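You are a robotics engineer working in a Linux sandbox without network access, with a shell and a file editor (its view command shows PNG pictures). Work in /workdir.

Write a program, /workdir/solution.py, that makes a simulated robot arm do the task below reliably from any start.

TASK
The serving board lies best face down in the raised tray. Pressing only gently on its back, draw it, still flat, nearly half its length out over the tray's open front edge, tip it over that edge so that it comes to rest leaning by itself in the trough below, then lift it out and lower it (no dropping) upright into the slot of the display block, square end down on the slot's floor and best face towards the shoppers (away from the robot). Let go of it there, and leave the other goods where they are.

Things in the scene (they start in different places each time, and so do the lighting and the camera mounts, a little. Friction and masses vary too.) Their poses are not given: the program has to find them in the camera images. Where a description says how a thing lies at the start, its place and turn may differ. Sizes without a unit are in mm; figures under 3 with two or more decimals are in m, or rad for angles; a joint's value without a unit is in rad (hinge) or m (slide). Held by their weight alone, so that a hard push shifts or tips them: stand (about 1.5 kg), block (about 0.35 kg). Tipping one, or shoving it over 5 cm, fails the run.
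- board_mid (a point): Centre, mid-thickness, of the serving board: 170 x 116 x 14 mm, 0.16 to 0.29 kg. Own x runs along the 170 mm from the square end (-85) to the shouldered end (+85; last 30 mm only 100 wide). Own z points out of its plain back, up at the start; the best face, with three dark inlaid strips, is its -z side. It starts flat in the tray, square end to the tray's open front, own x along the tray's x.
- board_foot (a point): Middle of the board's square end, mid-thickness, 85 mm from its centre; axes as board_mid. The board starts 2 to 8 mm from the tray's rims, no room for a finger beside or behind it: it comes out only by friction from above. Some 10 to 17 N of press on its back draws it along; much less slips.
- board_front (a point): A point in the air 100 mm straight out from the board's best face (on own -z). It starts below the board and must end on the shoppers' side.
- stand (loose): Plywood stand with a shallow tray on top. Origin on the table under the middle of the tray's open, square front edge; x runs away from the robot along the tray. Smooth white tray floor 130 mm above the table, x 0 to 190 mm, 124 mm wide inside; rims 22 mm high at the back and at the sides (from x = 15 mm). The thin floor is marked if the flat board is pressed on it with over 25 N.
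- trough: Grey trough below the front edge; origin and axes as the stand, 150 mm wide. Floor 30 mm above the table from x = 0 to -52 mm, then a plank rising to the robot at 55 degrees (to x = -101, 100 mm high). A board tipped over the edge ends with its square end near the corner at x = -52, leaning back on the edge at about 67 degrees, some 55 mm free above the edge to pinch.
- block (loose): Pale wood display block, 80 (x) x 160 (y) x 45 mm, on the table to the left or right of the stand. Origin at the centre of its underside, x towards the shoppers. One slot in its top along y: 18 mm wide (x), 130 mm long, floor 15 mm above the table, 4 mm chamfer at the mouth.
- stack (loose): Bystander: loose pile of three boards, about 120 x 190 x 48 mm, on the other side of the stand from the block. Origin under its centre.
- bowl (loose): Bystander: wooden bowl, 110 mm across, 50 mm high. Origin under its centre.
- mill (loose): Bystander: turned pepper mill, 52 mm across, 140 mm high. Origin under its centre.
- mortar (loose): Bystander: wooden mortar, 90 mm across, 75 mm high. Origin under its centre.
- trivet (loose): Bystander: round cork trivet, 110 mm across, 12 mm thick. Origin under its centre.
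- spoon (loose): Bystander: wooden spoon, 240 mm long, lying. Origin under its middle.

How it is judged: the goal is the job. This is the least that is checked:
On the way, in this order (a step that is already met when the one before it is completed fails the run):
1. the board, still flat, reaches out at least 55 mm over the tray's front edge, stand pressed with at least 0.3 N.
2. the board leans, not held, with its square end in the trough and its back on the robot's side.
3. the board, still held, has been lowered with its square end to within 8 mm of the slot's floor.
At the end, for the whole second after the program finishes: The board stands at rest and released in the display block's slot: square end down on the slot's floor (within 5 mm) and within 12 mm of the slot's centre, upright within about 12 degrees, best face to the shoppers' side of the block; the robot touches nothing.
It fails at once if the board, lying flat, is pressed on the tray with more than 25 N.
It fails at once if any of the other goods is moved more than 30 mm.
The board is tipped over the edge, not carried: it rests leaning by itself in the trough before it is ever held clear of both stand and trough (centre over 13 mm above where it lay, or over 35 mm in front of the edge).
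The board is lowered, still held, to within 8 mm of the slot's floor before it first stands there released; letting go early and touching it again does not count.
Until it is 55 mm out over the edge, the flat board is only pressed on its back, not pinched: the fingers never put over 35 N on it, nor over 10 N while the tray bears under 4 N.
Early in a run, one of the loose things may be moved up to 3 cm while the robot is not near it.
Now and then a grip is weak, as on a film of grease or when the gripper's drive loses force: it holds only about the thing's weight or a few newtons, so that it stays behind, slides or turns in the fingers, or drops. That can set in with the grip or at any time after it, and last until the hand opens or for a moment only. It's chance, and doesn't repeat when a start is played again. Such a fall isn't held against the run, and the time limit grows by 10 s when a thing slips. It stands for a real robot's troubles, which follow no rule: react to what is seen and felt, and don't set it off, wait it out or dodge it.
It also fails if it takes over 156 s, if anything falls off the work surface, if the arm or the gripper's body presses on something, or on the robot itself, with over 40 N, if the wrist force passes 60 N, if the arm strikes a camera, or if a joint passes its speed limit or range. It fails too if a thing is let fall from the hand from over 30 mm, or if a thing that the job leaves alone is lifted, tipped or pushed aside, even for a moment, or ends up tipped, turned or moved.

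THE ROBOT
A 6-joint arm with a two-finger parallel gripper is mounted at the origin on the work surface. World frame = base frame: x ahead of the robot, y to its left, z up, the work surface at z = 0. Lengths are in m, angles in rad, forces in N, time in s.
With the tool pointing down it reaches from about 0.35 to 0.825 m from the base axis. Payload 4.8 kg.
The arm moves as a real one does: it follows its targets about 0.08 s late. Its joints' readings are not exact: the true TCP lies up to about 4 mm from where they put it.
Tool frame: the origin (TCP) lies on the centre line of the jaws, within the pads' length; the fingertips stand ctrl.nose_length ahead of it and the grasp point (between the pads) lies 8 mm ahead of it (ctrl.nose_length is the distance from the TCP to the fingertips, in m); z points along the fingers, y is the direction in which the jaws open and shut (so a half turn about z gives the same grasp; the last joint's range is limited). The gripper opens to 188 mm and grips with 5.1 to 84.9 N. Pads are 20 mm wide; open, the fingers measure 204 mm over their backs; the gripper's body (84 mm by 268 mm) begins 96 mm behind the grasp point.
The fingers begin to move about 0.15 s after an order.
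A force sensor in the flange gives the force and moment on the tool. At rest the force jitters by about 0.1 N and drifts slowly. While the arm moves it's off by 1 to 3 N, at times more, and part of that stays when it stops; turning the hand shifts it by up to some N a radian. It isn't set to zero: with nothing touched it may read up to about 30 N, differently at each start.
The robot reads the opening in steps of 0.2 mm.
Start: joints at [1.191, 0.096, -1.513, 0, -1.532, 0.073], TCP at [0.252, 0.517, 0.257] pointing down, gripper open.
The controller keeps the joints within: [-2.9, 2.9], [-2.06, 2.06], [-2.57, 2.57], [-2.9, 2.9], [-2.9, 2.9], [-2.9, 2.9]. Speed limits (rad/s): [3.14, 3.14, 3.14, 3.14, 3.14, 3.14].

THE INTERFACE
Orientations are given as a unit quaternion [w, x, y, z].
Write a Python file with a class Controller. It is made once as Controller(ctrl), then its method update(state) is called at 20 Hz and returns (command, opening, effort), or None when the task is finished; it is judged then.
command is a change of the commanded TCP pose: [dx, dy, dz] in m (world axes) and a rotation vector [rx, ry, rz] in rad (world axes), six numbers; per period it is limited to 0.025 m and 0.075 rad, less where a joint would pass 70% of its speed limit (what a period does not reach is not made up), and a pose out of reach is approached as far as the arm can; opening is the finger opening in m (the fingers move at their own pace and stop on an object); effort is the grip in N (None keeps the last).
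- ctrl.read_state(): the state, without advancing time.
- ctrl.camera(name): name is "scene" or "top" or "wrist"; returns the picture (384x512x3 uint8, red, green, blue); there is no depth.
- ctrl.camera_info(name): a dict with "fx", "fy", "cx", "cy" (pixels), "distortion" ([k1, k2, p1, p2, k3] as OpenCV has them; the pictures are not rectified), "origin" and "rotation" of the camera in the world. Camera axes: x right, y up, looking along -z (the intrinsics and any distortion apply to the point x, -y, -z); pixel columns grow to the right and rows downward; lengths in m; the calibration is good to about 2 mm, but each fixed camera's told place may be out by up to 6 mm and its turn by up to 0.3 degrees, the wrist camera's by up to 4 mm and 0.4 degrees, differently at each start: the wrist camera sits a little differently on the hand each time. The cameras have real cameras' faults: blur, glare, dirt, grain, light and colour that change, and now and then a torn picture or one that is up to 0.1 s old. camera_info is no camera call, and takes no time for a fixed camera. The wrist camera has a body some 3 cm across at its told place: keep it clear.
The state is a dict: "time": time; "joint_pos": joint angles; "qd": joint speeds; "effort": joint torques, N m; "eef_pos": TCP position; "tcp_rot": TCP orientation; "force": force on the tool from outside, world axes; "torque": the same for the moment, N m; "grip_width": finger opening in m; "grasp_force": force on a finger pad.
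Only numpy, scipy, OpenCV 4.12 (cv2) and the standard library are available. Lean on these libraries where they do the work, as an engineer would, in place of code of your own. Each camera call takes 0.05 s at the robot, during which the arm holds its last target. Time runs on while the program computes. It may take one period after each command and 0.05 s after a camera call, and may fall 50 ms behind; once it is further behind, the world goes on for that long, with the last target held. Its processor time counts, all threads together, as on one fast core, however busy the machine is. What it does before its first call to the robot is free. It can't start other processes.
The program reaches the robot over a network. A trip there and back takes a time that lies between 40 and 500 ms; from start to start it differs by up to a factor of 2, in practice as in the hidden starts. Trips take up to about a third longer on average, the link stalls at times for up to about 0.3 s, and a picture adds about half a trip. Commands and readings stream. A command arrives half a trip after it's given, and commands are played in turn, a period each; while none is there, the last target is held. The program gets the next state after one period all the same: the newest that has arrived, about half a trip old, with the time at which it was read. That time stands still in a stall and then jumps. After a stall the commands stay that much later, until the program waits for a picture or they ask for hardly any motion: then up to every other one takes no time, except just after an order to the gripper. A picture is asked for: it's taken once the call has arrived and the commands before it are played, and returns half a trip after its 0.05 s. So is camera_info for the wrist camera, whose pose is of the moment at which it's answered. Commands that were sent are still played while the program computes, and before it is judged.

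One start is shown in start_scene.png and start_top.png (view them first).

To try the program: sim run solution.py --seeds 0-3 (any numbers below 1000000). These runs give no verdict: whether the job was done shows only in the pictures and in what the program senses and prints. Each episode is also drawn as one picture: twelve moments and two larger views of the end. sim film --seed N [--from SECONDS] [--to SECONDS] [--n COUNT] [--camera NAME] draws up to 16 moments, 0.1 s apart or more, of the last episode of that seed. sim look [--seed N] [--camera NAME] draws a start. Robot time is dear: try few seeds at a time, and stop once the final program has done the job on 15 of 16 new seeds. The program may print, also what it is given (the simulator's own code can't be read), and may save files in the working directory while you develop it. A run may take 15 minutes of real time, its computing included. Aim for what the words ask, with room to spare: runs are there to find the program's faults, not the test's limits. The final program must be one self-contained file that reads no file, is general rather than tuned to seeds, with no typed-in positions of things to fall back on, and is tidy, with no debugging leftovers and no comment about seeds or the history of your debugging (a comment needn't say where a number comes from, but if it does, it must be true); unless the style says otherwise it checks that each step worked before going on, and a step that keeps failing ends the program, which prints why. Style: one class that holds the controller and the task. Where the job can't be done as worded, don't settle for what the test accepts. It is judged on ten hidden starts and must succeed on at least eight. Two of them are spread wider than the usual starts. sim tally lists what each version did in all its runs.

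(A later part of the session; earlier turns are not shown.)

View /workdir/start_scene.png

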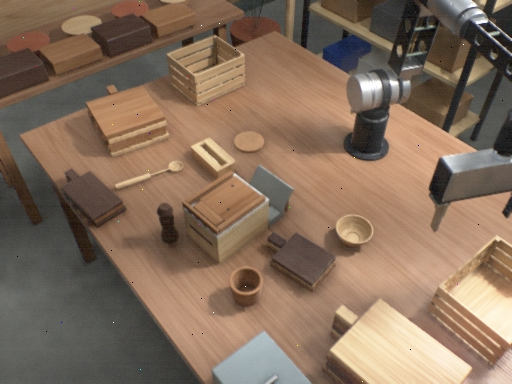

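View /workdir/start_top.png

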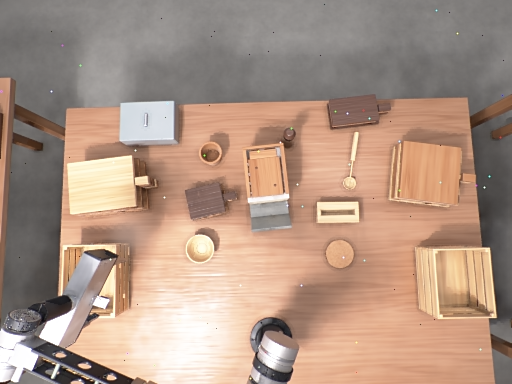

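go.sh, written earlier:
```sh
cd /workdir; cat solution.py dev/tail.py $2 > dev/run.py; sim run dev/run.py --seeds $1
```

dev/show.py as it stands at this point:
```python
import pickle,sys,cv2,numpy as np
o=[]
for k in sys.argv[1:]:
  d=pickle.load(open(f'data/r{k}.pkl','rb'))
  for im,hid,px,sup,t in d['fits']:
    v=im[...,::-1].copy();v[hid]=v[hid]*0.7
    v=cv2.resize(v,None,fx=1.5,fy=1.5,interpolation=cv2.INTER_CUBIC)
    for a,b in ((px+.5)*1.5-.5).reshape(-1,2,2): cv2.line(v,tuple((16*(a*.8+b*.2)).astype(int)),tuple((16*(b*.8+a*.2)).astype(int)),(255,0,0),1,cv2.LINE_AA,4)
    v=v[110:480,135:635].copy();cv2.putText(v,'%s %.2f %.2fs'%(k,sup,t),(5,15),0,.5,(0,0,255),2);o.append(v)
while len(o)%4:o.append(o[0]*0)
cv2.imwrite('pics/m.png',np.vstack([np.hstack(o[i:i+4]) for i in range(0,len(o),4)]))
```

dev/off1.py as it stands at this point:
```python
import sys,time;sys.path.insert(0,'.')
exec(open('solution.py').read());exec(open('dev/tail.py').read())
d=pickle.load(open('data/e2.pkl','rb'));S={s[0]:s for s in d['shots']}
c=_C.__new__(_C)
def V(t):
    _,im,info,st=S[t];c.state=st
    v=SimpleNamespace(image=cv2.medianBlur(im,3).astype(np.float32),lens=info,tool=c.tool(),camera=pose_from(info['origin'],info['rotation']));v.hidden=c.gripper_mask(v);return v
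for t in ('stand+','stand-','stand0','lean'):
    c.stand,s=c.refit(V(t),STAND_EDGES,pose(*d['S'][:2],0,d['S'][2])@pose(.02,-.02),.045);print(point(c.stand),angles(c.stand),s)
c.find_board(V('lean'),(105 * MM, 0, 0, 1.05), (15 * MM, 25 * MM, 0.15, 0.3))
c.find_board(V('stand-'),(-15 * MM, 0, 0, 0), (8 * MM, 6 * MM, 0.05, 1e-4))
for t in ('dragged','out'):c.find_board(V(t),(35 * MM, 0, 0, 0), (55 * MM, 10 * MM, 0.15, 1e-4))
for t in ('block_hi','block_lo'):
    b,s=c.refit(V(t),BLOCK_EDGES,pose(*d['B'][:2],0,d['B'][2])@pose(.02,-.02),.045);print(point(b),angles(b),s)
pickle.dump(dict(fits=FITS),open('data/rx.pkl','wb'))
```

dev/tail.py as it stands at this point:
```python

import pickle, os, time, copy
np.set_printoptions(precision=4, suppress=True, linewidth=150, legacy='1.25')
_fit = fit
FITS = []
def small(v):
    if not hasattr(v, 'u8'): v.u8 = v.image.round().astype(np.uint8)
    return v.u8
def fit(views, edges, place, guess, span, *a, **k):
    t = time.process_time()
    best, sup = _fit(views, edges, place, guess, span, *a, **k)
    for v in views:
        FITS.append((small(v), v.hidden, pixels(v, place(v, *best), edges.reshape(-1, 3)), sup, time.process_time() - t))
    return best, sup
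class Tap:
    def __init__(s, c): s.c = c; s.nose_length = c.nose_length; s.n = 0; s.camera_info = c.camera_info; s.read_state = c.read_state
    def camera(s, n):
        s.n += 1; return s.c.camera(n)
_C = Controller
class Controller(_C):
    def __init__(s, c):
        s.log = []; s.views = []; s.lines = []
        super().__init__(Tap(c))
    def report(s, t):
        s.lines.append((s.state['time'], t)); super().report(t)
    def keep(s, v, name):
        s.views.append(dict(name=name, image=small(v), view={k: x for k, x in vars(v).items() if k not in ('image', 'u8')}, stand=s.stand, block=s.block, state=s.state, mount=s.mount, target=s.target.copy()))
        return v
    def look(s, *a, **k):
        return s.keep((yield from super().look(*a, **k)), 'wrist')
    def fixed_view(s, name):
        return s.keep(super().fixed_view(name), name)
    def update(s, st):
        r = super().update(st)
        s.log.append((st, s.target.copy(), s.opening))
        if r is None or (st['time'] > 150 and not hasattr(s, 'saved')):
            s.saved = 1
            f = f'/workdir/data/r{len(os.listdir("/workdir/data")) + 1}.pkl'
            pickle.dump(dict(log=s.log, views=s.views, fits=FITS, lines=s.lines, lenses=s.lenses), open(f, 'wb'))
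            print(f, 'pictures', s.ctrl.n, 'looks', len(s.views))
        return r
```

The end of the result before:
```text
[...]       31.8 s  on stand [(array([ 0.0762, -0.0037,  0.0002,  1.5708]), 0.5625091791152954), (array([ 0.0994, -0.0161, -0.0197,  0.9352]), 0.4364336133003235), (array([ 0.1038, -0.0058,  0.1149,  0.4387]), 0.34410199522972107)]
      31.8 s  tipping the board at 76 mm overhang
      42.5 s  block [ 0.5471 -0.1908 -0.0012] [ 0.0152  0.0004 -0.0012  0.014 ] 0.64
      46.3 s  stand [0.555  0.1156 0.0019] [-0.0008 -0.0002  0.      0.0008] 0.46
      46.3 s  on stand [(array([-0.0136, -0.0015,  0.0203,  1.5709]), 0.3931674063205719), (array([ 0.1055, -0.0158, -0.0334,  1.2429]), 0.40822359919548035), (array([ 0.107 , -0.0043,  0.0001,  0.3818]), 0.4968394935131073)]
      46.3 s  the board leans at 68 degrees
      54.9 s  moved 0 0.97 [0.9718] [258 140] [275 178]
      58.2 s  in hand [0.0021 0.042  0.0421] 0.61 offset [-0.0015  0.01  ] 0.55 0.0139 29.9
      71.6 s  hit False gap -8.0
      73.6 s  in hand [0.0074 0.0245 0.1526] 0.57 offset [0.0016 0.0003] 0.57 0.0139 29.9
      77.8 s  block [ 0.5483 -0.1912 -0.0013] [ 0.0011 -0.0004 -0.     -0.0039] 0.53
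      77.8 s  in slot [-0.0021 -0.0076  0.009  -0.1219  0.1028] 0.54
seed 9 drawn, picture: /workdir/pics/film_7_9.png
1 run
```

```bash
cd /workdir; ls data; cat > dev/zoom.py <<'E'
import pickle,sys,cv2,numpy as np
o=[]
for k in sys.argv[1:]:
  d=pickle.load(open(f'data/r{k}.pkl','rb'))
  sc=[v['image'] for v in d['views'] if v['name']=='scene']
  for im,hid,px,sup,t in d['fits']:
    if not any(im is s for s in sc): continue
    c=np.clip(px.mean(0).astype(int)-50,0,[412,284]);v=cv2.resize(im[c[1]:c[1]+100,c[0]:c[0]+100,::-1],None,fx=5,fy=5,interpolation=cv2.INTER_CUBIC)
    for a,b in ((px-c+.5)*5-.5).reshape(-1,2,2): cv2.line(v,tuple((16*(a*.8+b*.2)).astype(int)),tuple((16*(b*.8+a*.2)).astype(int)),(255,0,0),1,cv2.LINE_AA,4)
    cv2.putText(v,'%s %.2f'%(k,sup),(5,15),0,.5,(0,0,255),2);o.append(v)
while len(o)%4:o.append(o[0]*0)
cv2.imwrite('pics/m.png',np.vstack([np.hstack(o[i:i+4]) for i in range(0,len(o),4)]))
E
sim film --seed 9 --from 56 --to 81.2 --n 12; sim film --seed 9 --from 68 --to 81.2 --n 12 --camera wrist
```

View /workdir/pics/film_7_9.png

```text
e2.pkl
p0.pkl
p1.pkl
r4.pkl
r5.pkl
picture: /workdir/pics/part_2_9.png
picture: /workdir/pics/part_3_9.png
```

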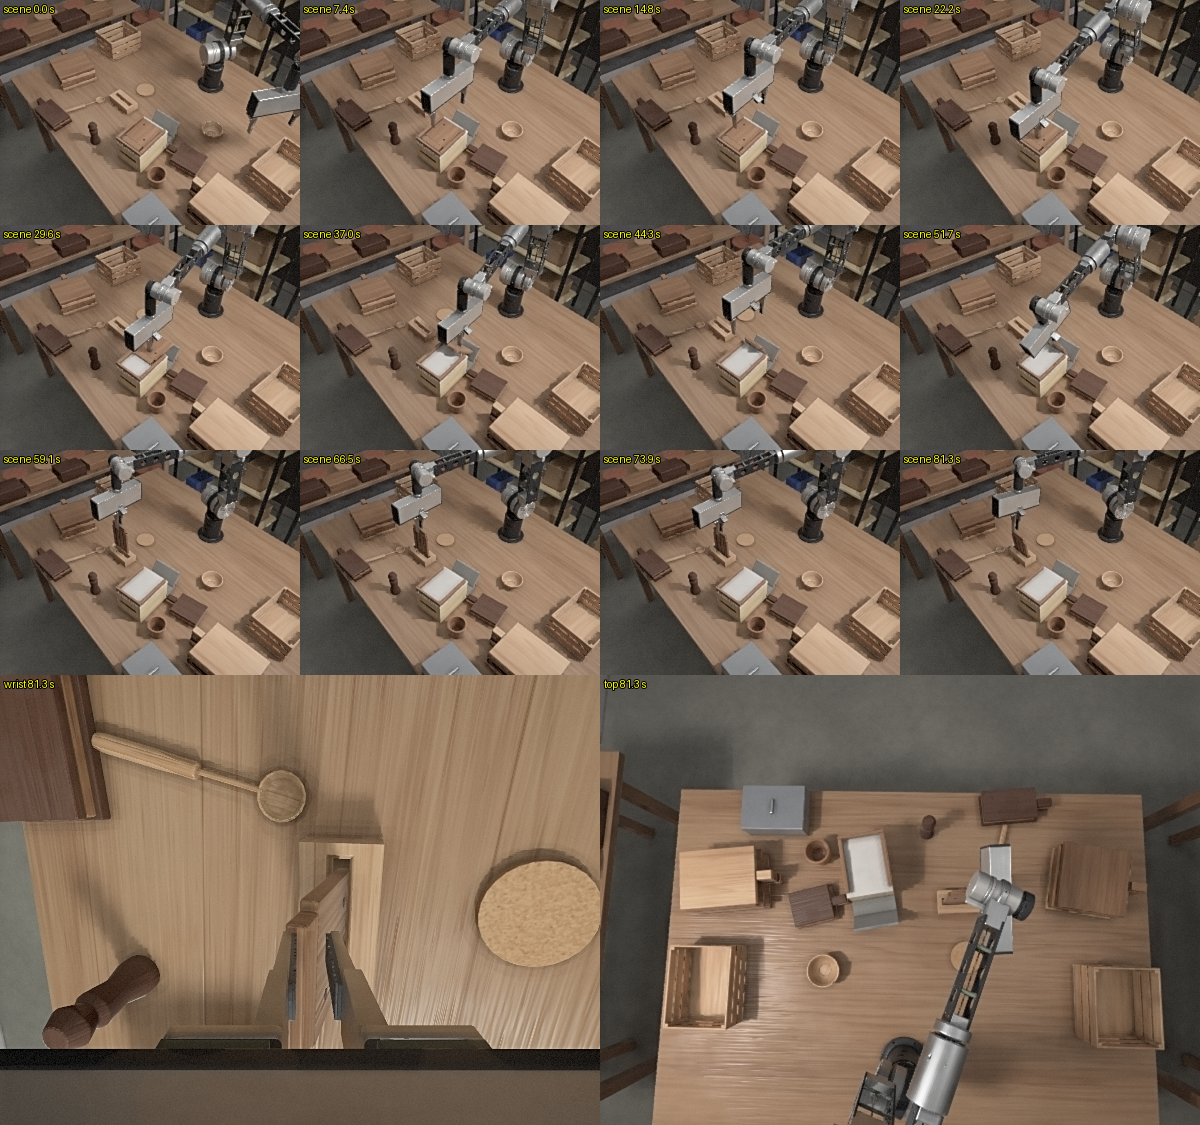

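```bash
cd /workdir; python3 - <<'E'
s=open('dev/tail.py').read()
i=s.index("        if r is None or")
s=s[:i]+'''        if not hasattr(s, 'file'):
            s.file = f'/workdir/data/r{len(os.listdir("/workdir/data")) + 1}.pkl'; s.nv = s.nf = s.nl = s.nr = 0; print(s.file)
        if r is None or len(s.log) % 10 == 1:
            with open(s.file, 'ab') as f:
                pickle.dump(dict(log=s.log[s.nl:], views=s.views[s.nv:], fits=FITS[s.nf:], lines=s.lines[s.nr:]), f)
            s.nl, s.nv, s.nf, s.nr = len(s.log), len(s.views), len(FITS), len(s.lines)
        if r is None: print('pictures', s.ctrl.n, 'looks', len(s.views))
        return r
'''
s=s.replace("FITS = []","FITS = []").replace("s.log = []; s.views = []","FITS.clear(); s.log = []; s.views = []")
open('dev/tail.py','w').write(s)
open('dev/ld.py','w').write('''import pickle
def load(k):
    d=dict(log=[],views=[],fits=[],lines=[])
    with open(f'data/r{k}.pkl','rb') as f:
        while True:
            try: c=pickle.load(f)
            except EOFError: return d
            for n in d: d[n]+=c.get(n,[])
''')
for n in ('show','zoom','force'):
    t=open(f'dev/{n}.py').read().replace("pickle.load(open(f'data/r{k}.pkl','rb'))","load(k)").replace("any(im is s for s in sc)","any((im==s).all() for s in sc)")
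    open(f'dev/{n}.py','w').write("from ld import load\n"+t)
E
cat > dev/inj1.py <<'E'
_C2 = Controller
class Controller(_C2):
    TRUTH = (.004, .020, .06)
    def pinch(s, board):   # deliberately shallow, off-centre, turned grip
        return (yield from super().pinch(board @ np.linalg.inv(s.hold(*s.TRUTH)) @ pose(z=-s.hang)))
    def board_in_hand(s):
        yield from s.look()
        yield from super().board_in_hand()
        return np.array(s.TRUTH)
    def release(s):
        yield from s.board_in_hand()
        yield from super().release()
    def find_loose_board(s):
        yield from super().find_loose_board()
        s.fixed_view('scene')
        raise RuntimeError('end of experiment')
E
bash dev/go.sh 9 dev/inj1.py | cut -c1-170; sed -i 's/TRUTH = .*/TRUTH = (0,0,0)/' dev/inj1.py;  bash dev/go.sh 18 dev/inj1.py | cut -c1-170; python3 dev/zoom.py 6 7
```

View /workdir/pics/m.png

```text
seed 9: ran (82.7 s, 1.49 s of it while the program computed)
  peaks (forces smoothed over 0.04 s; joint_speed as a share of its limit): {'wrist_N': 17.16, 'joint_speed': 0.43}
  printed:
    /workdir/data/r6.pkl
       8.3 s  stand [0.5583 0.1163 0.001 ] [-0.0017  0.0006  0.001   0.0311] 0.59
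      13.8 s  stand [0.5526 0.1139 0.0008] [-0.006  -0.0013 -0.0002  0.0022] 0.56
      13.8 s  mount [-0.0006 -0.003 ] 0.58
      13.8 s  on stand [(array([-0.0156, -0.0026, -0.0025,  1.5707]), 0.6464595198631287), (array([ 0.0981, -0.0158, -0.0492,  1.209 ]), 0.33293119072914124), (array([ 0.
      13.8 s  drawing the board from -16 mm overhang
      22.4 s  touch 0.0019
      31.5 s  stand [0.5556 0.1159 0.0019] [ 0.0004  0.0007 -0.      0.0008] 0.47
      31.5 s  on stand [(array([ 0.0759, -0.0036,  0.0039,  1.5708]), 0.5653770565986633), (array([ 0.11  , -0.0081,  0.1062,  0.8375]), 0.4239124357700348), (array([ 0.1
      31.5 s  tipping the board at 76 mm overhang
      42.0 s  block [ 0.5467 -0.1907 -0.0014] [ 0.0148  0.0005 -0.0014  0.0125] 0.64
      45.8 s  stand [0.5549 0.1153 0.0019] [-0.0008 -0.0004  0.     -0.    ] 0.46
      45.8 s  on stand [(array([-0.0134, -0.0008,  0.0254,  1.5708]), 0.3950067460536957), (array([ 0.1059, -0.0149, -0.0305,  1.2346]), 0.41032674908638), (array([ 0.107
      45.8 s  the board leans at 68 degrees
      54.4 s  moved 0 0.97 [0.9746] [258 140] [275 178]
      59.7 s  in hand [0.0012 0.042  0.0583] 0.61 offset [-0.0012  0.0104] 0.54 0.0139 29.9
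      71.2 s  hit True gap 4.7
      75.1 s  in hand [0.0098 0.042  0.0945] 0.59 offset [0.0008 0.0046] 0.57 0.0139 30.0
      79.8 s  block [ 0.548  -0.191  -0.0014] [ 0.0013 -0.0004  0.     -0.0073] 0.56
      79.8 s  in slot [-0.0024 -0.0064  0.0094 -0.1116  0.0564] 0.57
      79.8 s  stopping: end of experiment
    pictures 32 looks 14
seed 9 drawn, picture: /workdir/pics/film_8_9.png
1 run
seed 18: ran (85.58 s, 1.82 s of it while the program computed)
  peaks (forces smoothed over 0.04 s; joint_speed as a share of its limit): {'wrist_N': 16.44, 'joint_speed': 0.44}
  printed:
    /workdir/data/r7.pkl
       6.7 s  stand [0.5461 0.122  0.0033] [-0.0016  0.0023  0.0033  0.0361] 0.50
      12.4 s  stand [0.5501 0.1194 0.0025] [ 0.0034 -0.0033 -0.0007 -0.0009] 0.53
      12.4 s  mount [ 0.0022 -0.0016] 0.51
      12.4 s  on stand [(array([-0.0156,  0.0014, -0.0017,  1.5708]), 0.6177528500556946), (array([0.1026, 0.0168, 0.0156, 0.5625]), 0.32181820273399353), (array([ 0.1115
      12.4 s  drawing the board from -16 mm overhang
      21.4 s  touch 0.0019
      30.7 s  stand [0.5482 0.1213 0.0019] [ 0.0001  0.0002 -0.      0.0003] 0.40
      30.7 s  on stand [(array([ 0.0767, -0.0025, -0.0043,  1.5708]), 0.5454971194267273), (array([ 0.0993, -0.0001, -0.1137,  0.9121]), 0.4125727415084839), (array([0.10
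      30.7 s  tipping the board at 77 mm overhang
      41.9 s  block [ 0.5735  0.3846 -0.002 ] [ 0.0002  0.0252 -0.002   0.0337] 0.63
      46.0 s  stand [0.5472 0.1209 0.0019] [-0.001  -0.0002  0.      0.001 ] 0.40
      46.0 s  on stand [(array([-0.0127,  0.0014, -0.0158,  1.5709]), 0.3431200385093689), (array([0.1025, 0.0161, 0.0317, 1.1584]), 0.3611038625240326), (array([ 0.1076,
      46.0 s  the board leans at 68 degrees
      54.8 s  moved 0 0.93 [0.9299] [256 144] [272 184]
      60.1 s  in hand [0.01   0.0156 0.2988] 0.38 offset [ 0.022  -0.0133] 0.54 0.0139 29.9
      70.6 s  hit True gap 5.0
      74.6 s  in hand [ 0.0013  0.0074 -0.1407] 0.52 offset [0.011 0.02 ] 0.44 0.0139 29.9
      78.2 s  in hand [-0.01   -0.006  -0.0349] 0.47 offset [ 0.022  -0.0219] 0.47 0.0139 29.9
      82.6 s  block [ 0.5758  0.3856 -0.002 ] [0.0021 0.0014 0.     0.0128] 0.45
      82.6 s  in slot [-0.0022  0.0055  0.0094 -0.1245 -0.0589] 0.57
      82.6 s  stopping: end of experiment
    pictures 34 looks 16
seed 18 drawn, picture: /workdir/pics/film_9_18.png
1 run
```

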